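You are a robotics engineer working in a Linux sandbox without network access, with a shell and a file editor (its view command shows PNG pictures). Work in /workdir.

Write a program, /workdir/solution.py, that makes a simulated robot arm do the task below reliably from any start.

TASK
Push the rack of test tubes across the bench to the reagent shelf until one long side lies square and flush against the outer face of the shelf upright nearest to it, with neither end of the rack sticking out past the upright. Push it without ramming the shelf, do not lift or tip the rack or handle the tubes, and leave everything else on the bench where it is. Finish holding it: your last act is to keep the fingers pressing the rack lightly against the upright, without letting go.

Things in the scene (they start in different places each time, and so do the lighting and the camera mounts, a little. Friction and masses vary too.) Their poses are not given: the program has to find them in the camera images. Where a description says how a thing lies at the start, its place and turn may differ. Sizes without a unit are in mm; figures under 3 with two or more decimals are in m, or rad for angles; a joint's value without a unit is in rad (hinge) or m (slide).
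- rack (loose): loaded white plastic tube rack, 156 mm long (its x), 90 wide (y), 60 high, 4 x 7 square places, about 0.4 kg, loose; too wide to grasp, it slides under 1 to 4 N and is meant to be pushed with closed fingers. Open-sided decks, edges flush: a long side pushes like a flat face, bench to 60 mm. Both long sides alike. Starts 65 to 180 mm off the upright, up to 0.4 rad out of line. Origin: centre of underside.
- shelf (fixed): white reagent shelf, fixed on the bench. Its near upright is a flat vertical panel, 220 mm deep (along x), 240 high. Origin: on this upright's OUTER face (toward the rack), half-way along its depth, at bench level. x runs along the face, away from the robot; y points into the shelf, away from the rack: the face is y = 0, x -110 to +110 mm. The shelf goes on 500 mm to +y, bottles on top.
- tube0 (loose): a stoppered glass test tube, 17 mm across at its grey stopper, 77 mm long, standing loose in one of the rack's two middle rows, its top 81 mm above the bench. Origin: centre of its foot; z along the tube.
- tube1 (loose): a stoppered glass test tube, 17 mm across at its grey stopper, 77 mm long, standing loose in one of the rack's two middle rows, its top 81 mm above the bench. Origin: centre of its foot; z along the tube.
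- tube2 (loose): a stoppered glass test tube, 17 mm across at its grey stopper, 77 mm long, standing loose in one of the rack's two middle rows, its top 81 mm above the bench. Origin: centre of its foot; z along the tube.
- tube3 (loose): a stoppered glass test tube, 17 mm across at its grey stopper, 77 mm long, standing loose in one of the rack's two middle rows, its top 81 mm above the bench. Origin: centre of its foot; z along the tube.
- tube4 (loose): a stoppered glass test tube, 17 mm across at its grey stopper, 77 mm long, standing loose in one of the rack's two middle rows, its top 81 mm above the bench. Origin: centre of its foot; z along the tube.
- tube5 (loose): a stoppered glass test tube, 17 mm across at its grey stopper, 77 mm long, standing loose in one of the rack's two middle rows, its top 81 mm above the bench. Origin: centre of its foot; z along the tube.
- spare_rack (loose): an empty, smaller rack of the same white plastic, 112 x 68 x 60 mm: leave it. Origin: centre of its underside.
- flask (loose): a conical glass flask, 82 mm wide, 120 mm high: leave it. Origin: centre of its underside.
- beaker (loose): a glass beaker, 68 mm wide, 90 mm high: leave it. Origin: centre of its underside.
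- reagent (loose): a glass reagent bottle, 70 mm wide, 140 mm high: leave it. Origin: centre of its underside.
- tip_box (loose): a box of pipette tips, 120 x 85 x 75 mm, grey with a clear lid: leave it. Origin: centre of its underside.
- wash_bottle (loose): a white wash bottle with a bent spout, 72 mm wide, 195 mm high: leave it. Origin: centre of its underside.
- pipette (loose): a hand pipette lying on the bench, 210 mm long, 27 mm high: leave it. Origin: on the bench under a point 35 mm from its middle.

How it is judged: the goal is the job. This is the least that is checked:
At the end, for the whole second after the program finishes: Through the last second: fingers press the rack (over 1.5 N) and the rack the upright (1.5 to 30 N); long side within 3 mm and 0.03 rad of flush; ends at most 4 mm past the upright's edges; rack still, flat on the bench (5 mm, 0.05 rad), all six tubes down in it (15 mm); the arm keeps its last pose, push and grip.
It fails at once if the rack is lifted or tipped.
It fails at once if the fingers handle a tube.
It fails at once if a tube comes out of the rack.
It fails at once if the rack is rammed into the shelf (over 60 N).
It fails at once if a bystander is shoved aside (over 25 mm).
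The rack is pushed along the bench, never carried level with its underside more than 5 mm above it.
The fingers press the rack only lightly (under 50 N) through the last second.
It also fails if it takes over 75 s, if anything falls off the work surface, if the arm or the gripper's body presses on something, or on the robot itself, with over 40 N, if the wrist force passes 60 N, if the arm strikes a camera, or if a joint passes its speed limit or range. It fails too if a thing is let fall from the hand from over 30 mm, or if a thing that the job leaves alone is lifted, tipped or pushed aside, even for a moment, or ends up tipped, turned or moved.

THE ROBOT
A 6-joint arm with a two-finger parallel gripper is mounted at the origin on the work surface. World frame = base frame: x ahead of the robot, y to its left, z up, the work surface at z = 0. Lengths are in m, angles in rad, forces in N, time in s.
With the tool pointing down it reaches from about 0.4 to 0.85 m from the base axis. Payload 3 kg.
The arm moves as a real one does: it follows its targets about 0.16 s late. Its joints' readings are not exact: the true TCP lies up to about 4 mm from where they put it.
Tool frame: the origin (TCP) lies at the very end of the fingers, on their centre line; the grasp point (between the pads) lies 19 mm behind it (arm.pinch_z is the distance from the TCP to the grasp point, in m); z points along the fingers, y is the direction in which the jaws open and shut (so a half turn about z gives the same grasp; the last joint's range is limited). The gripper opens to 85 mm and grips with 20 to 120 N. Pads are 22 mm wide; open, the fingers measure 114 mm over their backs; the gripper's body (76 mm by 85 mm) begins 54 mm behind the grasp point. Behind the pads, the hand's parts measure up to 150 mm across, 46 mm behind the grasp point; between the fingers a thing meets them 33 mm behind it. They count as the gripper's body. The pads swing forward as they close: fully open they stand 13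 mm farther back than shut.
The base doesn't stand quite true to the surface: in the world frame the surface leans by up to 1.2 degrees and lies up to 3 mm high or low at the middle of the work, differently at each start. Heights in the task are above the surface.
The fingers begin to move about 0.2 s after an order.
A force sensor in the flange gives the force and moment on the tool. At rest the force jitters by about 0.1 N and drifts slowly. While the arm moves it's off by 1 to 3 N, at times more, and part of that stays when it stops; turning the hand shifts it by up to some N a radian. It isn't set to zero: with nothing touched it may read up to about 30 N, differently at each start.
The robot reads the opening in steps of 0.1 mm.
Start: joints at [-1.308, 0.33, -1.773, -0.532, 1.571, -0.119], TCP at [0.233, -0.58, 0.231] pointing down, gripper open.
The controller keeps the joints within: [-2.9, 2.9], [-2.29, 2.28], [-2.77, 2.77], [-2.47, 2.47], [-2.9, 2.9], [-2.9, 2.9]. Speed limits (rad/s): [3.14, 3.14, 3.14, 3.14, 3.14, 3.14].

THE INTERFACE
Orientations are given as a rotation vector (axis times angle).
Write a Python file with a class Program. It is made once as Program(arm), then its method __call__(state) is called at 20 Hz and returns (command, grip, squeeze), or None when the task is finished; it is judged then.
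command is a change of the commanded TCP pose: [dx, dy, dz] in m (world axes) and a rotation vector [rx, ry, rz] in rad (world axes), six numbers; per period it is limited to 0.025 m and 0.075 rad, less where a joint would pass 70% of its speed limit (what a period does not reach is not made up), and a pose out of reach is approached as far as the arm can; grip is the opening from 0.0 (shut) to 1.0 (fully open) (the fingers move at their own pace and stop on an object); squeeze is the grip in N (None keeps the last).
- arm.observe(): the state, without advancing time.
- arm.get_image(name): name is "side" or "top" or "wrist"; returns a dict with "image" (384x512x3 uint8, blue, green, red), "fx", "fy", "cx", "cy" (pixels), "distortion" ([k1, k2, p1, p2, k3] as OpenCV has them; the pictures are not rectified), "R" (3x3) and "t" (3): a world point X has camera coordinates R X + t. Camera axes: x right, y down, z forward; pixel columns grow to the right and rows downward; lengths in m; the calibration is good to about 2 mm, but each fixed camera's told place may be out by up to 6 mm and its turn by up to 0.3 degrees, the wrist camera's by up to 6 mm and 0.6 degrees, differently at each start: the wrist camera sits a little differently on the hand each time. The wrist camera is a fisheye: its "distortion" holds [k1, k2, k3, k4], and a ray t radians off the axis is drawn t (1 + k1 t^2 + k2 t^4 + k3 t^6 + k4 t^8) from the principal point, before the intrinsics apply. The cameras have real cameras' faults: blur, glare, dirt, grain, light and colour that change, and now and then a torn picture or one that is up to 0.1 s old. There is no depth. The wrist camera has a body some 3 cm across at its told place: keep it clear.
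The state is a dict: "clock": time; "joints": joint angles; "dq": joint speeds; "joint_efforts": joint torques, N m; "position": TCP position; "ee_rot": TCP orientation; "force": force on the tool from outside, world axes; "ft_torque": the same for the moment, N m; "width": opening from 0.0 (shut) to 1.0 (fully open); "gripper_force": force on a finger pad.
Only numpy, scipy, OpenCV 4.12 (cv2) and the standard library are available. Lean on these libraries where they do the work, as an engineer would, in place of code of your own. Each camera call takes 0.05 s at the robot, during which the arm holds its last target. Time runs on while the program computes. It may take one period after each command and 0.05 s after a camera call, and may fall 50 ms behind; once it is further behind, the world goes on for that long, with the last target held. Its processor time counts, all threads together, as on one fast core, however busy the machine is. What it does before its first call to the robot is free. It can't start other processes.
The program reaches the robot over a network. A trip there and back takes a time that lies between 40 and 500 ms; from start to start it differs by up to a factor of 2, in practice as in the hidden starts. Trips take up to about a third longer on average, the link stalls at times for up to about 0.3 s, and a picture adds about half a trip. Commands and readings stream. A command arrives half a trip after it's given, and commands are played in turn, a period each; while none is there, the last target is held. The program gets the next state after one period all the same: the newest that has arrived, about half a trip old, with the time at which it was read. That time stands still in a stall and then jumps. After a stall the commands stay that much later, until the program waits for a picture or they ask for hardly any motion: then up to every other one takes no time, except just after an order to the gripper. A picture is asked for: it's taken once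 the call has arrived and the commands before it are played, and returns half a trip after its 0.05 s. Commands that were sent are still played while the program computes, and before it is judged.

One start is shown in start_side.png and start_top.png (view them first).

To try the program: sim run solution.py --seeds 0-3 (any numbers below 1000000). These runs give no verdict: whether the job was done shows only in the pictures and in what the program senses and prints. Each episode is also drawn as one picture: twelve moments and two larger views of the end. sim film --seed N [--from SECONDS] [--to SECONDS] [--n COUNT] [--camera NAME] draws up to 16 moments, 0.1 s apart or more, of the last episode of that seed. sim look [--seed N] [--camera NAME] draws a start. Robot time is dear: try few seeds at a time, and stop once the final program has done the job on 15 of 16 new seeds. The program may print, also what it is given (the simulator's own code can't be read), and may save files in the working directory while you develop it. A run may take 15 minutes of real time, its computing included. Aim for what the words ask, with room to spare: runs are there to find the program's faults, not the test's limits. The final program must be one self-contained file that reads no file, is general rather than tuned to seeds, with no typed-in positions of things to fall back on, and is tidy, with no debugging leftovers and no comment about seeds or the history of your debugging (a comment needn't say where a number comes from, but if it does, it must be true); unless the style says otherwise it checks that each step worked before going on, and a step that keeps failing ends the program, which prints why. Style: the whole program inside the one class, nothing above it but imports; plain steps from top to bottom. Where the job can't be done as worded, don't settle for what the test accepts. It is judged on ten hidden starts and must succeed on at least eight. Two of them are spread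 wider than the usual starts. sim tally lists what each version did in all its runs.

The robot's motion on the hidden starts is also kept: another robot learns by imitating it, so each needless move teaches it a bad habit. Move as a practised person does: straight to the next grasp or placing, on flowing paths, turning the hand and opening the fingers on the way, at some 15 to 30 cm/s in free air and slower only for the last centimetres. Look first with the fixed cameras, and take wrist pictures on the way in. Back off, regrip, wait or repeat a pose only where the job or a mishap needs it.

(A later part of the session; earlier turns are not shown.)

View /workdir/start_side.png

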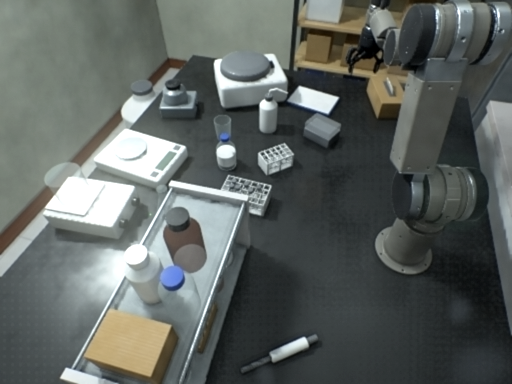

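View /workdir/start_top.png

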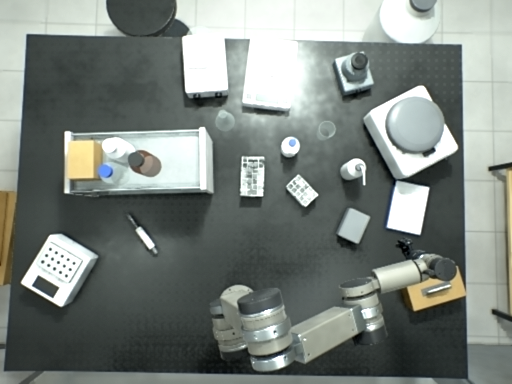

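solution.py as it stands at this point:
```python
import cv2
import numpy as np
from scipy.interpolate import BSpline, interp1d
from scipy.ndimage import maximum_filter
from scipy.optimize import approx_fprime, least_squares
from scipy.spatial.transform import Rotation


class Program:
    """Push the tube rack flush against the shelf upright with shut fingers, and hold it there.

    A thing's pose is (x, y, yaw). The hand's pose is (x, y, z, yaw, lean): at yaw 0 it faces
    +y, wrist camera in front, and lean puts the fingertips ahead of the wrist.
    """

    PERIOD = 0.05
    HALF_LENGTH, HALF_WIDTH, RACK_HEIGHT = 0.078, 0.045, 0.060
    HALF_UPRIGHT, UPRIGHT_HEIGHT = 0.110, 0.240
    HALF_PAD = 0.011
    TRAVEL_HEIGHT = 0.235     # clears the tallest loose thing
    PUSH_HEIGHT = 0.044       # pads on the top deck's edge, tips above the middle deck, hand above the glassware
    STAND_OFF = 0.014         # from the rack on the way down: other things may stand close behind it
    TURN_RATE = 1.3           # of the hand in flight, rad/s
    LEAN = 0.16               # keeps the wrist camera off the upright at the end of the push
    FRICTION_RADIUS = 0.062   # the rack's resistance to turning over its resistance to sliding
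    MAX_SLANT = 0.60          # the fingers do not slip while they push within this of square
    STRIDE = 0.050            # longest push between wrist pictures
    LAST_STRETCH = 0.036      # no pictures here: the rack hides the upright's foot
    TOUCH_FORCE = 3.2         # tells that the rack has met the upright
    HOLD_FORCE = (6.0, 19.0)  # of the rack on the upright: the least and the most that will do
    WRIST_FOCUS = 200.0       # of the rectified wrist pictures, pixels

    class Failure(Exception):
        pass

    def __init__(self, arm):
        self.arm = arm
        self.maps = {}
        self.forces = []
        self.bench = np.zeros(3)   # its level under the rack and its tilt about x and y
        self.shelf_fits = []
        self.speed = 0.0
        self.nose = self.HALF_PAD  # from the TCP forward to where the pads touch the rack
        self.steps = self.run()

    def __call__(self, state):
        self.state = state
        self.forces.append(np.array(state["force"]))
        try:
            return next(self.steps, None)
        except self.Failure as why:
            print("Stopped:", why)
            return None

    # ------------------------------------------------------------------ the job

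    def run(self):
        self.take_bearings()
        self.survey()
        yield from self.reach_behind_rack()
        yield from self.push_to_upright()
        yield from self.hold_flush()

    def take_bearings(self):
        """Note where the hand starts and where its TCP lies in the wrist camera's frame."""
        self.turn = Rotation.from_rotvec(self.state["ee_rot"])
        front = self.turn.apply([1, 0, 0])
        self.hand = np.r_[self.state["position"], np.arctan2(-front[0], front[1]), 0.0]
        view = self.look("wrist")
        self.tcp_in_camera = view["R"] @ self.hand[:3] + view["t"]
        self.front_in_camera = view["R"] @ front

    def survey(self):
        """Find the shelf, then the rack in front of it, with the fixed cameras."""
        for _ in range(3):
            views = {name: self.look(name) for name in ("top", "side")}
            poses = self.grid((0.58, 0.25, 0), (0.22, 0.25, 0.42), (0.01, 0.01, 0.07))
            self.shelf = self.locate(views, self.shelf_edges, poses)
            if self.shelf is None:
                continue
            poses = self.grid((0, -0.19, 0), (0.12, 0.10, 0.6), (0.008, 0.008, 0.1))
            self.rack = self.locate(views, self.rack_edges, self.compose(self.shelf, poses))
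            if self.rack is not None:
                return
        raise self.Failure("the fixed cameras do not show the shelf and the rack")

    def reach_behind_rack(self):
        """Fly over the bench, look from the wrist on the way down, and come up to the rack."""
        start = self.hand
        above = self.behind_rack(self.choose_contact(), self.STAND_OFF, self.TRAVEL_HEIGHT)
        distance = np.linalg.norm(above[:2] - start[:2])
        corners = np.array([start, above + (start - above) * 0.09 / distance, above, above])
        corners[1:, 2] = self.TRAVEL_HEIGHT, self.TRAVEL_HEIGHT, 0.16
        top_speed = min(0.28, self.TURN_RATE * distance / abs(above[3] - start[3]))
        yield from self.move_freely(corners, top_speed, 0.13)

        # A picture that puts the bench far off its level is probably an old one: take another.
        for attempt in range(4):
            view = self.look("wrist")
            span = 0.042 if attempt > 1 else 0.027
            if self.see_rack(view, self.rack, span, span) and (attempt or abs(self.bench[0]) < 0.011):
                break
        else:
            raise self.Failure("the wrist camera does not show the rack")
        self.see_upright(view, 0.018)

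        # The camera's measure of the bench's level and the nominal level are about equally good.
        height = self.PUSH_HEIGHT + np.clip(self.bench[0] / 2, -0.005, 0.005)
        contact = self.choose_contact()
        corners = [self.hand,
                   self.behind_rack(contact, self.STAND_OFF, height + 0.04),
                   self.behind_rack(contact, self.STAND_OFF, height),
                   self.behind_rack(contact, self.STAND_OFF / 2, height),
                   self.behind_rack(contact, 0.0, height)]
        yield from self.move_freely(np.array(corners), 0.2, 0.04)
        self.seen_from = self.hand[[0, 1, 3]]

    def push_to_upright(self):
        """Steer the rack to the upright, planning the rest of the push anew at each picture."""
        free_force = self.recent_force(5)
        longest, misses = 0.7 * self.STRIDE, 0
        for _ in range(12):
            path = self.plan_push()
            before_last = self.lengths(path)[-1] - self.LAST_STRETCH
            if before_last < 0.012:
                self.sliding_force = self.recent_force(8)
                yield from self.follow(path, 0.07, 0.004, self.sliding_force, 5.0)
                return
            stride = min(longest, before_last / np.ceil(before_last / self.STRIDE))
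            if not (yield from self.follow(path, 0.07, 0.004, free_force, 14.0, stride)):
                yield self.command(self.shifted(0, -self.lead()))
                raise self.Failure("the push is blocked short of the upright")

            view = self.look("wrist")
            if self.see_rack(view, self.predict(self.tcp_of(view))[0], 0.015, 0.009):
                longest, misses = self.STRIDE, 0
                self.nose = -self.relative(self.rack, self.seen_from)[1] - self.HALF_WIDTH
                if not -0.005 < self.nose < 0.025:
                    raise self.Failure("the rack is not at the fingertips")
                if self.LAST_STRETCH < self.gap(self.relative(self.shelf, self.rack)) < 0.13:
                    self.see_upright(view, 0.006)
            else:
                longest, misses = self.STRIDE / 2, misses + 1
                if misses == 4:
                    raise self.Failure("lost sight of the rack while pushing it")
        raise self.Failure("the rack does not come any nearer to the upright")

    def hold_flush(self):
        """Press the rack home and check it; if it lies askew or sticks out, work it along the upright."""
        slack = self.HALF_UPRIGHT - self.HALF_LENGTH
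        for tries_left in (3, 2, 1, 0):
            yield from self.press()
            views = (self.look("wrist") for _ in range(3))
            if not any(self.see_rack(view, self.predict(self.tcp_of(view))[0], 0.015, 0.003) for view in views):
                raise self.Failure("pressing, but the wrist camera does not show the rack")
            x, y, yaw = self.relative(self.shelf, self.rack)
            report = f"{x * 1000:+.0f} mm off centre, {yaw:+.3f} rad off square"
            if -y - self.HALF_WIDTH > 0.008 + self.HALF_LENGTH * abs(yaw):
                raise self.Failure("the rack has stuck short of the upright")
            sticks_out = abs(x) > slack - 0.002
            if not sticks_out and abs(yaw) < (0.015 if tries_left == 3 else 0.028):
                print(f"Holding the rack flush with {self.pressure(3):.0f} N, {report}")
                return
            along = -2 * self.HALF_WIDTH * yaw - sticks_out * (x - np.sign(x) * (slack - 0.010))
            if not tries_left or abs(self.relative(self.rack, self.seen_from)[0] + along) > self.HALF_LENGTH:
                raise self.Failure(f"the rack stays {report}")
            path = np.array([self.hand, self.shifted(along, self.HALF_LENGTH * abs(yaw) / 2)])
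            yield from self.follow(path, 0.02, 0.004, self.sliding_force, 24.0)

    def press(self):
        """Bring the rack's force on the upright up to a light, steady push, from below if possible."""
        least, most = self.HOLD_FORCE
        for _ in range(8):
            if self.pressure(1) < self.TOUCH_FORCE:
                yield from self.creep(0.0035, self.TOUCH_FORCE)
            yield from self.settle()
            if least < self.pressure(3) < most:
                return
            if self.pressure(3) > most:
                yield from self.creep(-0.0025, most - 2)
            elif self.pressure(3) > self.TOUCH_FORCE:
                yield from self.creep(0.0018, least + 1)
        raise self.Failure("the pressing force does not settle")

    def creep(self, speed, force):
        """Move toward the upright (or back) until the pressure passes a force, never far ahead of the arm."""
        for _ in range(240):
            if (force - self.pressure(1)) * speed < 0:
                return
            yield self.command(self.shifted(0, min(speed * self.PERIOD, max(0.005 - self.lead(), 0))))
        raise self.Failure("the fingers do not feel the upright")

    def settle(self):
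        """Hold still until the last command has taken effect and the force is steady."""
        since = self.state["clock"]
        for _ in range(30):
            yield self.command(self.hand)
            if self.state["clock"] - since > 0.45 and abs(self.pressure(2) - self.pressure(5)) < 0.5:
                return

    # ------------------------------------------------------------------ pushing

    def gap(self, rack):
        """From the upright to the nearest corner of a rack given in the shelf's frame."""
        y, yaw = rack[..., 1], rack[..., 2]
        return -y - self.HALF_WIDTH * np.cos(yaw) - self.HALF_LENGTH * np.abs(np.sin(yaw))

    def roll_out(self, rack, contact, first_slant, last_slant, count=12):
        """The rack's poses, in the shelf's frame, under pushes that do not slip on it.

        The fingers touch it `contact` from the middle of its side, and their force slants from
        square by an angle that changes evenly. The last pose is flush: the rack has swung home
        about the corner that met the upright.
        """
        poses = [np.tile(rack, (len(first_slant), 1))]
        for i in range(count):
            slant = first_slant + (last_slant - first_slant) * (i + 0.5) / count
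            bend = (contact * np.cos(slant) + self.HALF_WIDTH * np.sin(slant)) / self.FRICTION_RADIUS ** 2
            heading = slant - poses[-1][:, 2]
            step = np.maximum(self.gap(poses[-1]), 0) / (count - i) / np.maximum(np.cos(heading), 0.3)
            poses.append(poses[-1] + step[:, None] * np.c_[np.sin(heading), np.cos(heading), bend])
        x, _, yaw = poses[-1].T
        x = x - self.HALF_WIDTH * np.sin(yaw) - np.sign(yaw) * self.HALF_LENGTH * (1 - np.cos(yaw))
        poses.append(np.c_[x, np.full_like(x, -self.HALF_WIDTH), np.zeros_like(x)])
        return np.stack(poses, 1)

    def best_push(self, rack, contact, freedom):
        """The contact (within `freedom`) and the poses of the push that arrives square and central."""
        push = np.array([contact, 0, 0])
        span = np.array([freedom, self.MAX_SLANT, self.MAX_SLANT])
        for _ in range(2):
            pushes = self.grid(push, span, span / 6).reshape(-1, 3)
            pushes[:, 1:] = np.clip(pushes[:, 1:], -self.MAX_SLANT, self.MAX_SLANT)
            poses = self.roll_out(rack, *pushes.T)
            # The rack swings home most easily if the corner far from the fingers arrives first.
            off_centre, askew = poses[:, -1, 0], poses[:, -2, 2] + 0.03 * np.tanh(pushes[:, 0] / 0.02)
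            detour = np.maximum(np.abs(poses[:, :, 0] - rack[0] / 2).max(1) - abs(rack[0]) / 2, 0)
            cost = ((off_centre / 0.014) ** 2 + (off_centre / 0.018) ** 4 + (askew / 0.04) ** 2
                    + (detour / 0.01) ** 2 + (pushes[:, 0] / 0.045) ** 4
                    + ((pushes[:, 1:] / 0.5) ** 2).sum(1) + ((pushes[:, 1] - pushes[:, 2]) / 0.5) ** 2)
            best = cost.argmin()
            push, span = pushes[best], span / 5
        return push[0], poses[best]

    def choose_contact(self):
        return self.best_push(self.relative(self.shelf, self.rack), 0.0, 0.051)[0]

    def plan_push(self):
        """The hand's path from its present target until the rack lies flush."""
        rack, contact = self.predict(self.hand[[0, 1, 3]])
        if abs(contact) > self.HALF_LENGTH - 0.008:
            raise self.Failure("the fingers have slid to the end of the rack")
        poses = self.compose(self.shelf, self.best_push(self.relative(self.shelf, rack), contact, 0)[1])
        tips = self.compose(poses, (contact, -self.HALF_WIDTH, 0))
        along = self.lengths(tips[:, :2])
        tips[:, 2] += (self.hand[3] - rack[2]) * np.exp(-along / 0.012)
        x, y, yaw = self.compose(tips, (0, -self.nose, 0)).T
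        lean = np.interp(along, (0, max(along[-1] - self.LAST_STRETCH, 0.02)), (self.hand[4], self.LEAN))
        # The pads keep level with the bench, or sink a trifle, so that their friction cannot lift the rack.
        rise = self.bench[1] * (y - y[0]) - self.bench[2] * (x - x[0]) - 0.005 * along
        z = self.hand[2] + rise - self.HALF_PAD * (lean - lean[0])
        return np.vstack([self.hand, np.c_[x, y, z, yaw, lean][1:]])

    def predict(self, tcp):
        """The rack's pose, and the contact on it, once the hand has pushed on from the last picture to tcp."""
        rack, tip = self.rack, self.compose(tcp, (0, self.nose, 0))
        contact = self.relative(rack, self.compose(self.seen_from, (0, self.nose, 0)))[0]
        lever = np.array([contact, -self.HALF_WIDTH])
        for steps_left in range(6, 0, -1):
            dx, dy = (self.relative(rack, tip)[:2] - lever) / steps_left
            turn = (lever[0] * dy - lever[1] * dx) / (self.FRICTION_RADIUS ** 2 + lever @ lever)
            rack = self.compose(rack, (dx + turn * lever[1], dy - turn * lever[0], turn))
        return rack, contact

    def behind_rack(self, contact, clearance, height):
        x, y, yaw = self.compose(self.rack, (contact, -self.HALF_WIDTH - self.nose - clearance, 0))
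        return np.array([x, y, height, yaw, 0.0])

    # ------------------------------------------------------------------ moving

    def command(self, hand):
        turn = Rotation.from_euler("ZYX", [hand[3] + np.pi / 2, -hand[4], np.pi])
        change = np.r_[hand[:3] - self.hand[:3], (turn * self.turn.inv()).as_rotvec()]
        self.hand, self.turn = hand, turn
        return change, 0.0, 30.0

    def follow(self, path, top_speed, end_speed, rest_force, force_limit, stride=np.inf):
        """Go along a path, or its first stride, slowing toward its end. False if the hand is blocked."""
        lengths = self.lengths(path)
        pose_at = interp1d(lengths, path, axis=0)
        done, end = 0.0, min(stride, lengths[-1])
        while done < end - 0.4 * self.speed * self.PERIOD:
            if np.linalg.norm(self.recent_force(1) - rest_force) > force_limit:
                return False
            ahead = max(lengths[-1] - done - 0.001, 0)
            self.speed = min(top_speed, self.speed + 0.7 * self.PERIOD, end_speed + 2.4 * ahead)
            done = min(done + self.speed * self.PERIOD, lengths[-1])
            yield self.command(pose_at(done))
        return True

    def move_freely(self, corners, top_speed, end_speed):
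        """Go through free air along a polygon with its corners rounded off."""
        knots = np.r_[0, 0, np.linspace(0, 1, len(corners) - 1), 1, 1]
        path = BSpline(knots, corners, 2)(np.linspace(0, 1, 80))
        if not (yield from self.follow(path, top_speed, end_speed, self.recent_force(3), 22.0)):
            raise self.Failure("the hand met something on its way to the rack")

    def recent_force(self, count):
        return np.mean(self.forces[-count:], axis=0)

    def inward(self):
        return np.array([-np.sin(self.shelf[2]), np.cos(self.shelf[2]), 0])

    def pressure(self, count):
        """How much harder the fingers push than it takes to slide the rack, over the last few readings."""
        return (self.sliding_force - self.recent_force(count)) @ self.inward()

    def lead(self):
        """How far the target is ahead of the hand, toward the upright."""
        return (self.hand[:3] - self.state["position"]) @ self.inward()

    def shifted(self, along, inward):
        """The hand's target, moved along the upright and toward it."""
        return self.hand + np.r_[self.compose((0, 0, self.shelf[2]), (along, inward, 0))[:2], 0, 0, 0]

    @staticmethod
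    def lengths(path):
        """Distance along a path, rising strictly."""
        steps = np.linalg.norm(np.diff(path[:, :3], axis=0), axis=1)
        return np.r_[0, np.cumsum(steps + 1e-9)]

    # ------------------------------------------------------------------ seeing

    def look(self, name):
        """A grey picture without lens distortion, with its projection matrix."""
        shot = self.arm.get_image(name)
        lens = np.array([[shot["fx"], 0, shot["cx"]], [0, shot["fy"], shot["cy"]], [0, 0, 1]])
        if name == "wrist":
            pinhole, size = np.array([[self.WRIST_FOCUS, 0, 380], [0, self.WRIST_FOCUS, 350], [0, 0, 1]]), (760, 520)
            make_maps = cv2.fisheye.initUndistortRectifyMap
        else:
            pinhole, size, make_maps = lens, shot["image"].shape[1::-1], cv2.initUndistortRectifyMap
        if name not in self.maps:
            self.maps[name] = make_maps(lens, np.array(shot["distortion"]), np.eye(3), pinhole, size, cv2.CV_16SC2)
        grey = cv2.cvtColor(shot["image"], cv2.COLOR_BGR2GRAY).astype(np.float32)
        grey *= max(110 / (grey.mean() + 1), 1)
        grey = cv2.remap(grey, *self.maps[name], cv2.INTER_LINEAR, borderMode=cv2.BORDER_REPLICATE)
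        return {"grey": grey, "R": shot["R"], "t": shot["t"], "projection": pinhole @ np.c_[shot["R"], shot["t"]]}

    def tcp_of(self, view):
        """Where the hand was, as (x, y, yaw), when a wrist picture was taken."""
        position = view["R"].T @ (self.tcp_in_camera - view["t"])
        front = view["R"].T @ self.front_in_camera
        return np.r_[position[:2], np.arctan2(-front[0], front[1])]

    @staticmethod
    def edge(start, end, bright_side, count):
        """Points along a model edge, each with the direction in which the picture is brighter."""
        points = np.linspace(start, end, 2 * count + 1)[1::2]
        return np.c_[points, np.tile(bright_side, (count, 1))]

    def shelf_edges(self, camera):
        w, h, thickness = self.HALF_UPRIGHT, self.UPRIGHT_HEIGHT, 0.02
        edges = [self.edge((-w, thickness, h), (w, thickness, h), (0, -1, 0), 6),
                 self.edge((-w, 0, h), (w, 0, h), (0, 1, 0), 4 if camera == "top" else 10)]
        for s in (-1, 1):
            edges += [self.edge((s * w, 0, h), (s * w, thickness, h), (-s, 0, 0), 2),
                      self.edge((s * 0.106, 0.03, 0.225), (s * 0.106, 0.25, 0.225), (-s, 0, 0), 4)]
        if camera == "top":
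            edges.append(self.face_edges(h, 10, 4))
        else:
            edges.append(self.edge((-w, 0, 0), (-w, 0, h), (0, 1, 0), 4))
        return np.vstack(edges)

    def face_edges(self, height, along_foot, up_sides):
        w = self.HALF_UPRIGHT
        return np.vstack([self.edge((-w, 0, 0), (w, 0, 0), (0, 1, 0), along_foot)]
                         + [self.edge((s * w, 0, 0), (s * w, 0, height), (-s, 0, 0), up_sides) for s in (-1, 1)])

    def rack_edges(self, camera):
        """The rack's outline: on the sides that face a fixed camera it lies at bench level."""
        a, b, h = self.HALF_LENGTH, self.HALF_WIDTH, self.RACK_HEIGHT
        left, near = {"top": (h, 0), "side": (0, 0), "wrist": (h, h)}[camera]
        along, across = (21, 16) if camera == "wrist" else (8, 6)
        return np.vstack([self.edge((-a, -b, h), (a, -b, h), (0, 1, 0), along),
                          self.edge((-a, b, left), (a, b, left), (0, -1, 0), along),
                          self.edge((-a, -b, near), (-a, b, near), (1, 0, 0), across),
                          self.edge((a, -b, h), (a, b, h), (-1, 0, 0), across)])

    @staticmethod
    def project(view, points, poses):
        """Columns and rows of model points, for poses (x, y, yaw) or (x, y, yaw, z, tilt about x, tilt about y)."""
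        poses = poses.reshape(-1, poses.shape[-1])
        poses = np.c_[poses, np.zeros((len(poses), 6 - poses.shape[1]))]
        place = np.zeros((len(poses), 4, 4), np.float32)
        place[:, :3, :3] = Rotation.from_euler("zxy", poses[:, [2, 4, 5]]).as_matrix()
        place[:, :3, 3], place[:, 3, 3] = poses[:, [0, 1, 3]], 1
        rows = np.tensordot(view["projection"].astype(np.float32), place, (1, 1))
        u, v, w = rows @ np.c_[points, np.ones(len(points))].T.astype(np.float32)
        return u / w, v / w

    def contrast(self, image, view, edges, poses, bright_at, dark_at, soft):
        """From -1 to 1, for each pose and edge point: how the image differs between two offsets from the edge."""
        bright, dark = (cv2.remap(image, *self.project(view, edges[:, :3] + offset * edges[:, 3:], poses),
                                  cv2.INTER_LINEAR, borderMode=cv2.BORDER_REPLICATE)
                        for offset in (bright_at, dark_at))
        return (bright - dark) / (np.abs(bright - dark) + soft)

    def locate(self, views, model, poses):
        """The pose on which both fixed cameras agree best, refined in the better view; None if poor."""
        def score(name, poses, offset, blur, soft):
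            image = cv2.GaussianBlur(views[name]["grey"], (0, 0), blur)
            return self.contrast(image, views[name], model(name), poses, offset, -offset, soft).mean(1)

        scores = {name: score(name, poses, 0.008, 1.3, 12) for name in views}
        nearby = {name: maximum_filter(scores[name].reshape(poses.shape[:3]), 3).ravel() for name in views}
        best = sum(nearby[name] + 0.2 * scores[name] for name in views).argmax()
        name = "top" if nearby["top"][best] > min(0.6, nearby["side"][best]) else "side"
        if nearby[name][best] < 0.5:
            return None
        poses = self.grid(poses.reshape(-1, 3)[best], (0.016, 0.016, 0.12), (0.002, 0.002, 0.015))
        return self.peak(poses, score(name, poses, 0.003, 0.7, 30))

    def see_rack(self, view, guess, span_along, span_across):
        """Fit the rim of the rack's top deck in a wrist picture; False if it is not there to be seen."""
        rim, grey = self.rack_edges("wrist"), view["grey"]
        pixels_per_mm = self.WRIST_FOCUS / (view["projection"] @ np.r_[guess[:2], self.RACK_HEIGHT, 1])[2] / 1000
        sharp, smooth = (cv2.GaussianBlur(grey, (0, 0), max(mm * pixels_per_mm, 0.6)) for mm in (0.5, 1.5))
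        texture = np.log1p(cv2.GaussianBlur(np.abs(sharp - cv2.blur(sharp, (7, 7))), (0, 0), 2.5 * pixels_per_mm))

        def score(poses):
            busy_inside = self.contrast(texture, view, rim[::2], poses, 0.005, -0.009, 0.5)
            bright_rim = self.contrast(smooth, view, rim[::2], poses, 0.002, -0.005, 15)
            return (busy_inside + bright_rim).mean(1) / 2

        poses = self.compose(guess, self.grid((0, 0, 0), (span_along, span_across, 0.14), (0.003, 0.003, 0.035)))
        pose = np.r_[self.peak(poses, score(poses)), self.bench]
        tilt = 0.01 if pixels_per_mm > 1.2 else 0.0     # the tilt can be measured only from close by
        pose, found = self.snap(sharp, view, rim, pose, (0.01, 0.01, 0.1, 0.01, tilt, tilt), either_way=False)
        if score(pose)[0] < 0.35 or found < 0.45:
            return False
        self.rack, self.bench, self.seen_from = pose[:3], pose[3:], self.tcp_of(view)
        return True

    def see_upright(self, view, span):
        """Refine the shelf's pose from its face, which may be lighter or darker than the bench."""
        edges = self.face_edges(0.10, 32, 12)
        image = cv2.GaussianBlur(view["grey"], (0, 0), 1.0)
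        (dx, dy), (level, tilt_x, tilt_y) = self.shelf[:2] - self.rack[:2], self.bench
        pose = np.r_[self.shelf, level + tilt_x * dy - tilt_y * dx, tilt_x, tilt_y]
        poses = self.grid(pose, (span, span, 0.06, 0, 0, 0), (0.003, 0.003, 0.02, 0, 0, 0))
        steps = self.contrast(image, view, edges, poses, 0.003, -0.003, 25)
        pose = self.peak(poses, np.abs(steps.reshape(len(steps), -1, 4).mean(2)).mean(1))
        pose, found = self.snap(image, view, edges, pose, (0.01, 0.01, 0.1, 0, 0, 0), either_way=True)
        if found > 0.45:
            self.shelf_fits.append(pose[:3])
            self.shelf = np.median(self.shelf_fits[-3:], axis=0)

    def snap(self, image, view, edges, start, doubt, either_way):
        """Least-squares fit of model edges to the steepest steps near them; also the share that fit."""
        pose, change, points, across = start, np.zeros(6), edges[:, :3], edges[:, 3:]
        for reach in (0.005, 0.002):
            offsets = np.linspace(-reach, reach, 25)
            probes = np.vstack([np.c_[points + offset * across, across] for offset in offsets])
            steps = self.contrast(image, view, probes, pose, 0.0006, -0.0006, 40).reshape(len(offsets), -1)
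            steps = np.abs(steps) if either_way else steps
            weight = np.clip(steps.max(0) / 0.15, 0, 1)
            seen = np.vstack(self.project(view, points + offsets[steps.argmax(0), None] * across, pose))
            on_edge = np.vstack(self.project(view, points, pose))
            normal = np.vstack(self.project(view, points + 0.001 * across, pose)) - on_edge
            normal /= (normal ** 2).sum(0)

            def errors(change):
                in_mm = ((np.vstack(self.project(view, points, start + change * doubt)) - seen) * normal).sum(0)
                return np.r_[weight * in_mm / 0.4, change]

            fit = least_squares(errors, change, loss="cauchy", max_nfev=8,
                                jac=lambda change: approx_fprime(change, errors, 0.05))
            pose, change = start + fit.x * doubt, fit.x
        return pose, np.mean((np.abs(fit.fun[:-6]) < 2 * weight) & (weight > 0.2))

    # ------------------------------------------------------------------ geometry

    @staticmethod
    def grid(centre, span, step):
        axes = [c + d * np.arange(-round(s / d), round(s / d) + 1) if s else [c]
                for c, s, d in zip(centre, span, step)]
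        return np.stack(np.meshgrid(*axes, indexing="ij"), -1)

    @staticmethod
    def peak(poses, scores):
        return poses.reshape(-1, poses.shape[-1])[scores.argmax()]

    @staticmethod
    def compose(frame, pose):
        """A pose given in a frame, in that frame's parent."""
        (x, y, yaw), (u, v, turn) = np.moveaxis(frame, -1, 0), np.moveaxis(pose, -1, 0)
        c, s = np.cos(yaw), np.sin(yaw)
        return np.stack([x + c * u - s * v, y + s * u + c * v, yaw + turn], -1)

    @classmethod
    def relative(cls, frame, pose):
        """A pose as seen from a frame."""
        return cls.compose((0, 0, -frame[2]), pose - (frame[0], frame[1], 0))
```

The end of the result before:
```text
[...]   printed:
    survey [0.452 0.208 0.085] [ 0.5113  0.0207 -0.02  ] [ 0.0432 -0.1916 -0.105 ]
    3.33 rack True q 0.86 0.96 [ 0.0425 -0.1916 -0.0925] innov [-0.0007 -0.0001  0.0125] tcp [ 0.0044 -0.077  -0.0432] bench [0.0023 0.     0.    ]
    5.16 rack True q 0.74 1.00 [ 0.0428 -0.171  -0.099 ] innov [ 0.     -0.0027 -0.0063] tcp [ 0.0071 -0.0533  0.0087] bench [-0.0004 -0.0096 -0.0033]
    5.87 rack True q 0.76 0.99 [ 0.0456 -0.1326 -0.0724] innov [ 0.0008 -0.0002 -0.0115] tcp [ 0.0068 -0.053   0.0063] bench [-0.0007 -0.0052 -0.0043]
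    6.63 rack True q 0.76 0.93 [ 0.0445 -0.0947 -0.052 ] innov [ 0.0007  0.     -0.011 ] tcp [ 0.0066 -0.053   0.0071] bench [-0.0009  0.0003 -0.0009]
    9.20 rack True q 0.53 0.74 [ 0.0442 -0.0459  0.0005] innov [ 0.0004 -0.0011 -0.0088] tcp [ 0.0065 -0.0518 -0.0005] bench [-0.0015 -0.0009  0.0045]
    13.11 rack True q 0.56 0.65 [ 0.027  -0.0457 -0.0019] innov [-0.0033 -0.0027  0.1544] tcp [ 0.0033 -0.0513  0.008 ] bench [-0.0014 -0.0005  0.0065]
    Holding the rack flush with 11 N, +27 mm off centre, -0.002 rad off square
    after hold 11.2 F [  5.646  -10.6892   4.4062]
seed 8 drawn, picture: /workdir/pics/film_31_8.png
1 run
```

```bash
cd /workdir; python3 - <<'E'
s=open('solution.py').read()
s=s.replace("self.see_rack(view, self.predict(self.tcp_of(view))[0], 0.015, 0.003)","self.see_rack(view, self.if_square(self.tcp_of(view)), 0.024, 0.003)")
s=s.replace("    def behind_rack(",'''    def if_square(self, tcp):
        """The rack's pose if it lies square to the upright, with the fingers where they were on it."""
        tip = self.compose(tcp, (0, self.nose, 0))
        return self.compose((tip[0], tip[1], self.shelf[2]), (-self.contact(), self.HALF_WIDTH, 0))

    def contact(self):
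        """How far from the middle of the rack's side the fingers were in the last picture."""
        return self.relative(self.rack, self.compose(self.seen_from, (0, self.nose, 0)))[0]

    def behind_rack(''')
s=s.replace("""        contact = self.relative(rack, self.compose(self.seen_from, (0, self.nose, 0)))[0]
        lever = np.array([contact, -self.HALF_WIDTH])""","        lever = np.array([self.contact(), -self.HALF_WIDTH])")
s=s.replace("        return rack, contact\n","        return rack\n").replace("The rack's pose, and the contact on it, once","The rack's pose once")
s=s.replace("rack, contact = self.predict(self.hand[[0, 1, 3]])","rack, contact = self.predict(self.hand[[0, 1, 3]]), self.contact()")
s=s.replace("self.predict(self.tcp_of(view))[0]","self.predict(self.tcp_of(view))")
s=s.replace("abs(self.relative(self.rack, self.seen_from)[0] + along) > self.HALF_LENGTH","abs(self.contact() + along) > self.HALF_LENGTH - 0.008")
s=s.replace("        rise = self.bench[1] * (y - y[0]) - self.bench[2] * (x - x[0]) - 0.005 * along","        tilt_x, tilt_y = np.clip(self.bench[1:], -0.03, 0.03)\n        rise = tilt_x * (y - y[0]) - tilt_y * (x - x[0]) - 0.005 * along")
open('solution.py','w').write(s)
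E
cat solution.py; awk 'length>120{print FILENAME": "FNR": "length}' solution.py
```

```text
import cv2
import numpy as np
from scipy.interpolate import BSpline, interp1d
from scipy.ndimage import maximum_filter
from scipy.optimize import approx_fprime, least_squares
from scipy.spatial.transform import Rotation


class Program:
    """Push the tube rack flush against the shelf upright with shut fingers, and hold it there.

    A thing's pose is (x, y, yaw). The hand's pose is (x, y, z, yaw, lean): at yaw 0 it faces
    +y, wrist camera in front, and lean puts the fingertips ahead of the wrist.
    """

    PERIOD = 0.05
    HALF_LENGTH, HALF_WIDTH, RACK_HEIGHT = 0.078, 0.045, 0.060
    HALF_UPRIGHT, UPRIGHT_HEIGHT = 0.110, 0.240
    HALF_PAD = 0.011
    TRAVEL_HEIGHT = 0.235     # clears the tallest loose thing
    PUSH_HEIGHT = 0.044       # pads on the top deck's edge, tips above the middle deck, hand above the glassware
    STAND_OFF = 0.014         # from the rack on the way down: other things may stand close behind it
    TURN_RATE = 1.3           # of the hand in flight, rad/s
    LEAN = 0.16               # keeps the wrist camera off the upright at the end of the push
    FRICTION_RADIUS = 0.062   # the rack's resistance to turning over its resistance to sliding
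    MAX_SLANT = 0.60          # the fingers do not slip while they push within this of square
    STRIDE = 0.050            # longest push between wrist pictures
    LAST_STRETCH = 0.036      # no pictures here: the rack hides the upright's foot
    TOUCH_FORCE = 3.2         # tells that the rack has met the upright
    HOLD_FORCE = (6.0, 19.0)  # of the rack on the upright: the least and the most that will do
    WRIST_FOCUS = 200.0       # of the rectified wrist pictures, pixels

    class Failure(Exception):
        pass

    def __init__(self, arm):
        self.arm = arm
        self.maps = {}
        self.forces = []
        self.bench = np.zeros(3)   # its level under the rack and its tilt about x and y
        self.shelf_fits = []
        self.speed = 0.0
        self.nose = self.HALF_PAD  # from the TCP forward to where the pads touch the rack
        self.steps = self.run()

    def __call__(self, state):
        self.state = state
        self.forces.append(np.array(state["force"]))
        try:
            return next(self.steps, None)
        except self.Failure as why:
            print("Stopped:", why)
            return None

    # ------------------------------------------------------------------ the job

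    def run(self):
        self.take_bearings()
        self.survey()
        yield from self.reach_behind_rack()
        yield from self.push_to_upright()
        yield from self.hold_flush()

    def take_bearings(self):
        """Note where the hand starts and where its TCP lies in the wrist camera's frame."""
        self.turn = Rotation.from_rotvec(self.state["ee_rot"])
        front = self.turn.apply([1, 0, 0])
        self.hand = np.r_[self.state["position"], np.arctan2(-front[0], front[1]), 0.0]
        view = self.look("wrist")
        self.tcp_in_camera = view["R"] @ self.hand[:3] + view["t"]
        self.front_in_camera = view["R"] @ front

    def survey(self):
        """Find the shelf, then the rack in front of it, with the fixed cameras."""
        for _ in range(3):
            views = {name: self.look(name) for name in ("top", "side")}
            poses = self.grid((0.58, 0.25, 0), (0.22, 0.25, 0.42), (0.01, 0.01, 0.07))
            self.shelf = self.locate(views, self.shelf_edges, poses)
            if self.shelf is None:
                continue
            poses = self.grid((0, -0.19, 0), (0.12, 0.10, 0.6), (0.008, 0.008, 0.1))
            self.rack = self.locate(views, self.rack_edges, self.compose(self.shelf, poses))
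            if self.rack is not None:
                return
        raise self.Failure("the fixed cameras do not show the shelf and the rack")

    def reach_behind_rack(self):
        """Fly over the bench, look from the wrist on the way down, and come up to the rack."""
        start = self.hand
        above = self.behind_rack(self.choose_contact(), self.STAND_OFF, self.TRAVEL_HEIGHT)
        distance = np.linalg.norm(above[:2] - start[:2])
        corners = np.array([start, above + (start - above) * 0.09 / distance, above, above])
        corners[1:, 2] = self.TRAVEL_HEIGHT, self.TRAVEL_HEIGHT, 0.16
        top_speed = min(0.28, self.TURN_RATE * distance / abs(above[3] - start[3]))
        yield from self.move_freely(corners, top_speed, 0.13)

        # A picture that puts the bench far off its level is probably an old one: take another.
        for attempt in range(4):
            view = self.look("wrist")
            span = 0.042 if attempt > 1 else 0.027
            if self.see_rack(view, self.rack, span, span) and (attempt or abs(self.bench[0]) < 0.011):
                break
        else:
            raise self.Failure("the wrist camera does not show the rack")
        self.see_upright(view, 0.018)

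        # The camera's measure of the bench's level and the nominal level are about equally good.
        height = self.PUSH_HEIGHT + np.clip(self.bench[0] / 2, -0.005, 0.005)
        contact = self.choose_contact()
        corners = [self.hand,
                   self.behind_rack(contact, self.STAND_OFF, height + 0.04),
                   self.behind_rack(contact, self.STAND_OFF, height),
                   self.behind_rack(contact, self.STAND_OFF / 2, height),
                   self.behind_rack(contact, 0.0, height)]
        yield from self.move_freely(np.array(corners), 0.2, 0.04)
        self.seen_from = self.hand[[0, 1, 3]]

    def push_to_upright(self):
        """Steer the rack to the upright, planning the rest of the push anew at each picture."""
        free_force = self.recent_force(5)
        longest, misses = 0.7 * self.STRIDE, 0
        for _ in range(12):
            path = self.plan_push()
            before_last = self.lengths(path)[-1] - self.LAST_STRETCH
            if before_last < 0.012:
                self.sliding_force = self.recent_force(8)
                yield from self.follow(path, 0.07, 0.004, self.sliding_force, 5.0)
                return
            stride = min(longest, before_last / np.ceil(before_last / self.STRIDE))
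            if not (yield from self.follow(path, 0.07, 0.004, free_force, 14.0, stride)):
                yield self.command(self.shifted(0, -self.lead()))
                raise self.Failure("the push is blocked short of the upright")

            view = self.look("wrist")
            if self.see_rack(view, self.predict(self.tcp_of(view)), 0.015, 0.009):
                longest, misses = self.STRIDE, 0
                self.nose = -self.relative(self.rack, self.seen_from)[1] - self.HALF_WIDTH
                if not -0.005 < self.nose < 0.025:
                    raise self.Failure("the rack is not at the fingertips")
                if self.LAST_STRETCH < self.gap(self.relative(self.shelf, self.rack)) < 0.13:
                    self.see_upright(view, 0.006)
            else:
                longest, misses = self.STRIDE / 2, misses + 1
                if misses == 4:
                    raise self.Failure("lost sight of the rack while pushing it")
        raise self.Failure("the rack does not come any nearer to the upright")

    def hold_flush(self):
        """Press the rack home and check it; if it lies askew or sticks out, work it along the upright."""
        slack = self.HALF_UPRIGHT - self.HALF_LENGTH
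        for tries_left in (3, 2, 1, 0):
            yield from self.press()
            views = (self.look("wrist") for _ in range(3))
            if not any(self.see_rack(view, self.if_square(self.tcp_of(view)), 0.024, 0.003) for view in views):
                raise self.Failure("pressing, but the wrist camera does not show the rack")
            x, y, yaw = self.relative(self.shelf, self.rack)
            report = f"{x * 1000:+.0f} mm off centre, {yaw:+.3f} rad off square"
            if -y - self.HALF_WIDTH > 0.008 + self.HALF_LENGTH * abs(yaw):
                raise self.Failure("the rack has stuck short of the upright")
            sticks_out = abs(x) > slack - 0.002
            if not sticks_out and abs(yaw) < (0.015 if tries_left == 3 else 0.028):
                print(f"Holding the rack flush with {self.pressure(3):.0f} N, {report}")
                return
            along = -2 * self.HALF_WIDTH * yaw - sticks_out * (x - np.sign(x) * (slack - 0.010))
            if not tries_left or abs(self.contact() + along) > self.HALF_LENGTH - 0.008:
                raise self.Failure(f"the rack stays {report}")
            path = np.array([self.hand, self.shifted(along, self.HALF_LENGTH * abs(yaw) / 2)])
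            yield from self.follow(path, 0.02, 0.004, self.sliding_force, 24.0)

    def press(self):
        """Bring the rack's force on the upright up to a light, steady push, from below if possible."""
        least, most = self.HOLD_FORCE
        for _ in range(8):
            if self.pressure(1) < self.TOUCH_FORCE:
                yield from self.creep(0.0035, self.TOUCH_FORCE)
            yield from self.settle()
            if least < self.pressure(3) < most:
                return
            if self.pressure(3) > most:
                yield from self.creep(-0.0025, most - 2)
            elif self.pressure(3) > self.TOUCH_FORCE:
                yield from self.creep(0.0018, least + 1)
        raise self.Failure("the pressing force does not settle")

    def creep(self, speed, force):
        """Move toward the upright (or back) until the pressure passes a force, never far ahead of the arm."""
        for _ in range(240):
            if (force - self.pressure(1)) * speed < 0:
                return
            yield self.command(self.shifted(0, min(speed * self.PERIOD, max(0.005 - self.lead(), 0))))
        raise self.Failure("the fingers do not feel the upright")

    def settle(self):
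        """Hold still until the last command has taken effect and the force is steady."""
        since = self.state["clock"]
        for _ in range(30):
            yield self.command(self.hand)
            if self.state["clock"] - since > 0.45 and abs(self.pressure(2) - self.pressure(5)) < 0.5:
                return

    # ------------------------------------------------------------------ pushing

    def gap(self, rack):
        """From the upright to the nearest corner of a rack given in the shelf's frame."""
        y, yaw = rack[..., 1], rack[..., 2]
        return -y - self.HALF_WIDTH * np.cos(yaw) - self.HALF_LENGTH * np.abs(np.sin(yaw))

    def roll_out(self, rack, contact, first_slant, last_slant, count=12):
        """The rack's poses, in the shelf's frame, under pushes that do not slip on it.

        The fingers touch it `contact` from the middle of its side, and their force slants from
        square by an angle that changes evenly. The last pose is flush: the rack has swung home
        about the corner that met the upright.
        """
        poses = [np.tile(rack, (len(first_slant), 1))]
        for i in range(count):
            slant = first_slant + (last_slant - first_slant) * (i + 0.5) / count
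            bend = (contact * np.cos(slant) + self.HALF_WIDTH * np.sin(slant)) / self.FRICTION_RADIUS ** 2
            heading = slant - poses[-1][:, 2]
            step = np.maximum(self.gap(poses[-1]), 0) / (count - i) / np.maximum(np.cos(heading), 0.3)
            poses.append(poses[-1] + step[:, None] * np.c_[np.sin(heading), np.cos(heading), bend])
        x, _, yaw = poses[-1].T
        x = x - self.HALF_WIDTH * np.sin(yaw) - np.sign(yaw) * self.HALF_LENGTH * (1 - np.cos(yaw))
        poses.append(np.c_[x, np.full_like(x, -self.HALF_WIDTH), np.zeros_like(x)])
        return np.stack(poses, 1)

    def best_push(self, rack, contact, freedom):
        """The contact (within `freedom`) and the poses of the push that arrives square and central."""
        push = np.array([contact, 0, 0])
        span = np.array([freedom, self.MAX_SLANT, self.MAX_SLANT])
        for _ in range(2):
            pushes = self.grid(push, span, span / 6).reshape(-1, 3)
            pushes[:, 1:] = np.clip(pushes[:, 1:], -self.MAX_SLANT, self.MAX_SLANT)
            poses = self.roll_out(rack, *pushes.T)
            # The rack swings home most easily if the corner far from the fingers arrives first.
            off_centre, askew = poses[:, -1, 0], poses[:, -2, 2] + 0.03 * np.tanh(pushes[:, 0] / 0.02)
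            detour = np.maximum(np.abs(poses[:, :, 0] - rack[0] / 2).max(1) - abs(rack[0]) / 2, 0)
            cost = ((off_centre / 0.014) ** 2 + (off_centre / 0.018) ** 4 + (askew / 0.04) ** 2
                    + (detour / 0.01) ** 2 + (pushes[:, 0] / 0.045) ** 4
                    + ((pushes[:, 1:] / 0.5) ** 2).sum(1) + ((pushes[:, 1] - pushes[:, 2]) / 0.5) ** 2)
            best = cost.argmin()
            push, span = pushes[best], span / 5
        return push[0], poses[best]

    def choose_contact(self):
        return self.best_push(self.relative(self.shelf, self.rack), 0.0, 0.051)[0]

    def plan_push(self):
        """The hand's path from its present target until the rack lies flush."""
        rack, contact = self.predict(self.hand[[0, 1, 3]]), self.contact()
        if abs(contact) > self.HALF_LENGTH - 0.008:
            raise self.Failure("the fingers have slid to the end of the rack")
        poses = self.compose(self.shelf, self.best_push(self.relative(self.shelf, rack), contact, 0)[1])
        tips = self.compose(poses, (contact, -self.HALF_WIDTH, 0))
        along = self.lengths(tips[:, :2])
        tips[:, 2] += (self.hand[3] - rack[2]) * np.exp(-along / 0.012)
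        x, y, yaw = self.compose(tips, (0, -self.nose, 0)).T
        lean = np.interp(along, (0, max(along[-1] - self.LAST_STRETCH, 0.02)), (self.hand[4], self.LEAN))
        # The pads keep level with the bench, or sink a trifle, so that their friction cannot lift the rack.
        tilt_x, tilt_y = np.clip(self.bench[1:], -0.03, 0.03)
        rise = tilt_x * (y - y[0]) - tilt_y * (x - x[0]) - 0.005 * along
        z = self.hand[2] + rise - self.HALF_PAD * (lean - lean[0])
        return np.vstack([self.hand, np.c_[x, y, z, yaw, lean][1:]])

    def predict(self, tcp):
        """The rack's pose once the hand has pushed on from the last picture to tcp."""
        rack, tip = self.rack, self.compose(tcp, (0, self.nose, 0))
        lever = np.array([self.contact(), -self.HALF_WIDTH])
        for steps_left in range(6, 0, -1):
            dx, dy = (self.relative(rack, tip)[:2] - lever) / steps_left
            turn = (lever[0] * dy - lever[1] * dx) / (self.FRICTION_RADIUS ** 2 + lever @ lever)
            rack = self.compose(rack, (dx + turn * lever[1], dy - turn * lever[0], turn))
        return rack

    def if_square(self, tcp):
        """The rack's pose if it lies square to the upright, with the fingers where they were on it."""
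        tip = self.compose(tcp, (0, self.nose, 0))
        return self.compose((tip[0], tip[1], self.shelf[2]), (-self.contact(), self.HALF_WIDTH, 0))

    def contact(self):
        """How far from the middle of the rack's side the fingers were in the last picture."""
        return self.relative(self.rack, self.compose(self.seen_from, (0, self.nose, 0)))[0]

    def behind_rack(self, contact, clearance, height):
        x, y, yaw = self.compose(self.rack, (contact, -self.HALF_WIDTH - self.nose - clearance, 0))
        return np.array([x, y, height, yaw, 0.0])

    # ------------------------------------------------------------------ moving

    def command(self, hand):
        turn = Rotation.from_euler("ZYX", [hand[3] + np.pi / 2, -hand[4], np.pi])
        change = np.r_[hand[:3] - self.hand[:3], (turn * self.turn.inv()).as_rotvec()]
        self.hand, self.turn = hand, turn
        return change, 0.0, 30.0

    def follow(self, path, top_speed, end_speed, rest_force, force_limit, stride=np.inf):
        """Go along a path, or its first stride, slowing toward its end. False if the hand is blocked."""
        lengths = self.lengths(path)
        pose_at = interp1d(lengths, path, axis=0)
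        done, end = 0.0, min(stride, lengths[-1])
        while done < end - 0.4 * self.speed * self.PERIOD:
            if np.linalg.norm(self.recent_force(1) - rest_force) > force_limit:
                return False
            ahead = max(lengths[-1] - done - 0.001, 0)
            self.speed = min(top_speed, self.speed + 0.7 * self.PERIOD, end_speed + 2.4 * ahead)
            done = min(done + self.speed * self.PERIOD, lengths[-1])
            yield self.command(pose_at(done))
        return True

    def move_freely(self, corners, top_speed, end_speed):
        """Go through free air along a polygon with its corners rounded off."""
        knots = np.r_[0, 0, np.linspace(0, 1, len(corners) - 1), 1, 1]
        path = BSpline(knots, corners, 2)(np.linspace(0, 1, 80))
        if not (yield from self.follow(path, top_speed, end_speed, self.recent_force(3), 22.0)):
            raise self.Failure("the hand met something on its way to the rack")

    def recent_force(self, count):
        return np.mean(self.forces[-count:], axis=0)

    def inward(self):
        return np.array([-np.sin(self.shelf[2]), np.cos(self.shelf[2]), 0])

    def pressure(self, count):
        """How much harder the fingers push than it takes to slide the rack, over the last few readings."""
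        return (self.sliding_force - self.recent_force(count)) @ self.inward()

    def lead(self):
        """How far the target is ahead of the hand, toward the upright."""
        return (self.hand[:3] - self.state["position"]) @ self.inward()

    def shifted(self, along, inward):
        """The hand's target, moved along the upright and toward it."""
        return self.hand + np.r_[self.compose((0, 0, self.shelf[2]), (along, inward, 0))[:2], 0, 0, 0]

    @staticmethod
    def lengths(path):
        """Distance along a path, rising strictly."""
        steps = np.linalg.norm(np.diff(path[:, :3], axis=0), axis=1)
        return np.r_[0, np.cumsum(steps + 1e-9)]

    # ------------------------------------------------------------------ seeing

    def look(self, name):
        """A grey picture without lens distortion, with its projection matrix."""
        shot = self.arm.get_image(name)
        lens = np.array([[shot["fx"], 0, shot["cx"]], [0, shot["fy"], shot["cy"]], [0, 0, 1]])
        if name == "wrist":
            pinhole, size = np.array([[self.WRIST_FOCUS, 0, 380], [0, self.WRIST_FOCUS, 350], [0, 0, 1]]), (760, 520)
            make_maps = cv2.fisheye.initUndistortRectifyMap
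        else:
            pinhole, size, make_maps = lens, shot["image"].shape[1::-1], cv2.initUndistortRectifyMap
        if name not in self.maps:
            self.maps[name] = make_maps(lens, np.array(shot["distortion"]), np.eye(3), pinhole, size, cv2.CV_16SC2)
        grey = cv2.cvtColor(shot["image"], cv2.COLOR_BGR2GRAY).astype(np.float32)
        grey *= max(110 / (grey.mean() + 1), 1)
        grey = cv2.remap(grey, *self.maps[name], cv2.INTER_LINEAR, borderMode=cv2.BORDER_REPLICATE)
        return {"grey": grey, "R": shot["R"], "t": shot["t"], "projection": pinhole @ np.c_[shot["R"], shot["t"]]}

    def tcp_of(self, view):
        """Where the hand was, as (x, y, yaw), when a wrist picture was taken."""
        position = view["R"].T @ (self.tcp_in_camera - view["t"])
        front = view["R"].T @ self.front_in_camera
        return np.r_[position[:2], np.arctan2(-front[0], front[1])]

    @staticmethod
    def edge(start, end, bright_side, count):
        """Points along a model edge, each with the direction in which the picture is brighter."""
        points = np.linspace(start, end, 2 * count + 1)[1::2]
        return np.c_[points, np.tile(bright_side, (count, 1))]

    def shelf_edges(self, camera):
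        w, h, thickness = self.HALF_UPRIGHT, self.UPRIGHT_HEIGHT, 0.02
        edges = [self.edge((-w, thickness, h), (w, thickness, h), (0, -1, 0), 6),
                 self.edge((-w, 0, h), (w, 0, h), (0, 1, 0), 4 if camera == "top" else 10)]
        for s in (-1, 1):
            edges += [self.edge((s * w, 0, h), (s * w, thickness, h), (-s, 0, 0), 2),
                      self.edge((s * 0.106, 0.03, 0.225), (s * 0.106, 0.25, 0.225), (-s, 0, 0), 4)]
        if camera == "top":
            edges.append(self.face_edges(h, 10, 4))
        else:
            edges.append(self.edge((-w, 0, 0), (-w, 0, h), (0, 1, 0), 4))
        return np.vstack(edges)

    def face_edges(self, height, along_foot, up_sides):
        w = self.HALF_UPRIGHT
        return np.vstack([self.edge((-w, 0, 0), (w, 0, 0), (0, 1, 0), along_foot)]
                         + [self.edge((s * w, 0, 0), (s * w, 0, height), (-s, 0, 0), up_sides) for s in (-1, 1)])

    def rack_edges(self, camera):
        """The rack's outline: on the sides that face a fixed camera it lies at bench level."""
        a, b, h = self.HALF_LENGTH, self.HALF_WIDTH, self.RACK_HEIGHT
        left, near = {"top": (h, 0), "side": (0, 0), "wrist": (h, h)}[camera]
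        along, across = (21, 16) if camera == "wrist" else (8, 6)
        return np.vstack([self.edge((-a, -b, h), (a, -b, h), (0, 1, 0), along),
                          self.edge((-a, b, left), (a, b, left), (0, -1, 0), along),
                          self.edge((-a, -b, near), (-a, b, near), (1, 0, 0), across),
                          self.edge((a, -b, h), (a, b, h), (-1, 0, 0), across)])

    @staticmethod
    def project(view, points, poses):
        """Columns and rows of model points, for poses (x, y, yaw) or (x, y, yaw, z, tilt about x, tilt about y)."""
        poses = poses.reshape(-1, poses.shape[-1])
        poses = np.c_[poses, np.zeros((len(poses), 6 - poses.shape[1]))]
        place = np.zeros((len(poses), 4, 4), np.float32)
        place[:, :3, :3] = Rotation.from_euler("zxy", poses[:, [2, 4, 5]]).as_matrix()
        place[:, :3, 3], place[:, 3, 3] = poses[:, [0, 1, 3]], 1
        rows = np.tensordot(view["projection"].astype(np.float32), place, (1, 1))
        u, v, w = rows @ np.c_[points, np.ones(len(points))].T.astype(np.float32)
        return u / w, v / w

    def contrast(self, image, view, edges, poses, bright_at, dark_at, soft):
        """From -1 to 1, for each pose and edge point: how the image differs between two offsets from the edge."""
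        bright, dark = (cv2.remap(image, *self.project(view, edges[:, :3] + offset * edges[:, 3:], poses),
                                  cv2.INTER_LINEAR, borderMode=cv2.BORDER_REPLICATE)
                        for offset in (bright_at, dark_at))
        return (bright - dark) / (np.abs(bright - dark) + soft)

    def locate(self, views, model, poses):
        """The pose on which both fixed cameras agree best, refined in the better view; None if poor."""
        def score(name, poses, offset, blur, soft):
            image = cv2.GaussianBlur(views[name]["grey"], (0, 0), blur)
            return self.contrast(image, views[name], model(name), poses, offset, -offset, soft).mean(1)

        scores = {name: score(name, poses, 0.008, 1.3, 12) for name in views}
        nearby = {name: maximum_filter(scores[name].reshape(poses.shape[:3]), 3).ravel() for name in views}
        best = sum(nearby[name] + 0.2 * scores[name] for name in views).argmax()
        name = "top" if nearby["top"][best] > min(0.6, nearby["side"][best]) else "side"
        if nearby[name][best] < 0.5:
            return None
        poses = self.grid(poses.reshape(-1, 3)[best], (0.016, 0.016, 0.12), (0.002, 0.002, 0.015))
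        return self.peak(poses, score(name, poses, 0.003, 0.7, 30))

    def see_rack(self, view, guess, span_along, span_across):
        """Fit the rim of the rack's top deck in a wrist picture; False if it is not there to be seen."""
        rim, grey = self.rack_edges("wrist"), view["grey"]
        pixels_per_mm = self.WRIST_FOCUS / (view["projection"] @ np.r_[guess[:2], self.RACK_HEIGHT, 1])[2] / 1000
        sharp, smooth = (cv2.GaussianBlur(grey, (0, 0), max(mm * pixels_per_mm, 0.6)) for mm in (0.5, 1.5))
        texture = np.log1p(cv2.GaussianBlur(np.abs(sharp - cv2.blur(sharp, (7, 7))), (0, 0), 2.5 * pixels_per_mm))

        def score(poses):
            busy_inside = self.contrast(texture, view, rim[::2], poses, 0.005, -0.009, 0.5)
            bright_rim = self.contrast(smooth, view, rim[::2], poses, 0.002, -0.005, 15)
            return (busy_inside + bright_rim).mean(1) / 2

        poses = self.compose(guess, self.grid((0, 0, 0), (span_along, span_across, 0.14), (0.003, 0.003, 0.035)))
        pose = np.r_[self.peak(poses, score(poses)), self.bench]
        tilt = 0.01 if pixels_per_mm > 1.2 else 0.0     # the tilt can be measured only from close by
        pose, found = self.snap(sharp, view, rim, pose, (0.01, 0.01, 0.1, 0.01, tilt, tilt), either_way=False)
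        if score(pose)[0] < 0.35 or found < 0.45:
            return False
        self.rack, self.bench, self.seen_from = pose[:3], pose[3:], self.tcp_of(view)
        return True

    def see_upright(self, view, span):
        """Refine the shelf's pose from its face, which may be lighter or darker than the bench."""
        edges = self.face_edges(0.10, 32, 12)
        image = cv2.GaussianBlur(view["grey"], (0, 0), 1.0)
        (dx, dy), (level, tilt_x, tilt_y) = self.shelf[:2] - self.rack[:2], self.bench
        pose = np.r_[self.shelf, level + tilt_x * dy - tilt_y * dx, tilt_x, tilt_y]
        poses = self.grid(pose, (span, span, 0.06, 0, 0, 0), (0.003, 0.003, 0.02, 0, 0, 0))
        steps = self.contrast(image, view, edges, poses, 0.003, -0.003, 25)
        pose = self.peak(poses, np.abs(steps.reshape(len(steps), -1, 4).mean(2)).mean(1))
        pose, found = self.snap(image, view, edges, pose, (0.01, 0.01, 0.1, 0, 0, 0), either_way=True)
        if found > 0.45:
            self.shelf_fits.append(pose[:3])
            self.shelf = np.median(self.shelf_fits[-3:], axis=0)

    def snap(self, image, view, edges, start, doubt, either_way):
        """Least-squares fit of model edges to the steepest steps near them; also the share that fit."""
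        pose, change, points, across = start, np.zeros(6), edges[:, :3], edges[:, 3:]
        for reach in (0.005, 0.002):
            offsets = np.linspace(-reach, reach, 25)
            probes = np.vstack([np.c_[points + offset * across, across] for offset in offsets])
            steps = self.contrast(image, view, probes, pose, 0.0006, -0.0006, 40).reshape(len(offsets), -1)
            steps = np.abs(steps) if either_way else steps
            weight = np.clip(steps.max(0) / 0.15, 0, 1)
            seen = np.vstack(self.project(view, points + offsets[steps.argmax(0), None] * across, pose))
            on_edge = np.vstack(self.project(view, points, pose))
            normal = np.vstack(self.project(view, points + 0.001 * across, pose)) - on_edge
            normal /= (normal ** 2).sum(0)

            def errors(change):
                in_mm = ((np.vstack(self.project(view, points, start + change * doubt)) - seen) * normal).sum(0)
                return np.r_[weight * in_mm / 0.4, change]

            fit = least_squares(errors, change, loss="cauchy", max_nfev=8,
                                jac=lambda change: approx_fprime(change, errors, 0.05))
            pose, change = start + fit.x * doubt, fit.x
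        return pose, np.mean((np.abs(fit.fun[:-6]) < 2 * weight) & (weight > 0.2))

    # ------------------------------------------------------------------ geometry

    @staticmethod
    def grid(centre, span, step):
        axes = [c + d * np.arange(-round(s / d), round(s / d) + 1) if s else [c]
                for c, s, d in zip(centre, span, step)]
        return np.stack(np.meshgrid(*axes, indexing="ij"), -1)

    @staticmethod
    def peak(poses, scores):
        return poses.reshape(-1, poses.shape[-1])[scores.argmax()]

    @staticmethod
    def compose(frame, pose):
        """A pose given in a frame, in that frame's parent."""
        (x, y, yaw), (u, v, turn) = np.moveaxis(frame, -1, 0), np.moveaxis(pose, -1, 0)
        c, s = np.cos(yaw), np.sin(yaw)
        return np.stack([x + c * u - s * v, y + s * u + c * v, yaw + turn], -1)

    @classmethod
    def relative(cls, frame, pose):
        """A pose as seen from a frame."""
        return cls.compose((0, 0, -frame[2]), pose - (frame[0], frame[1], 0))
```

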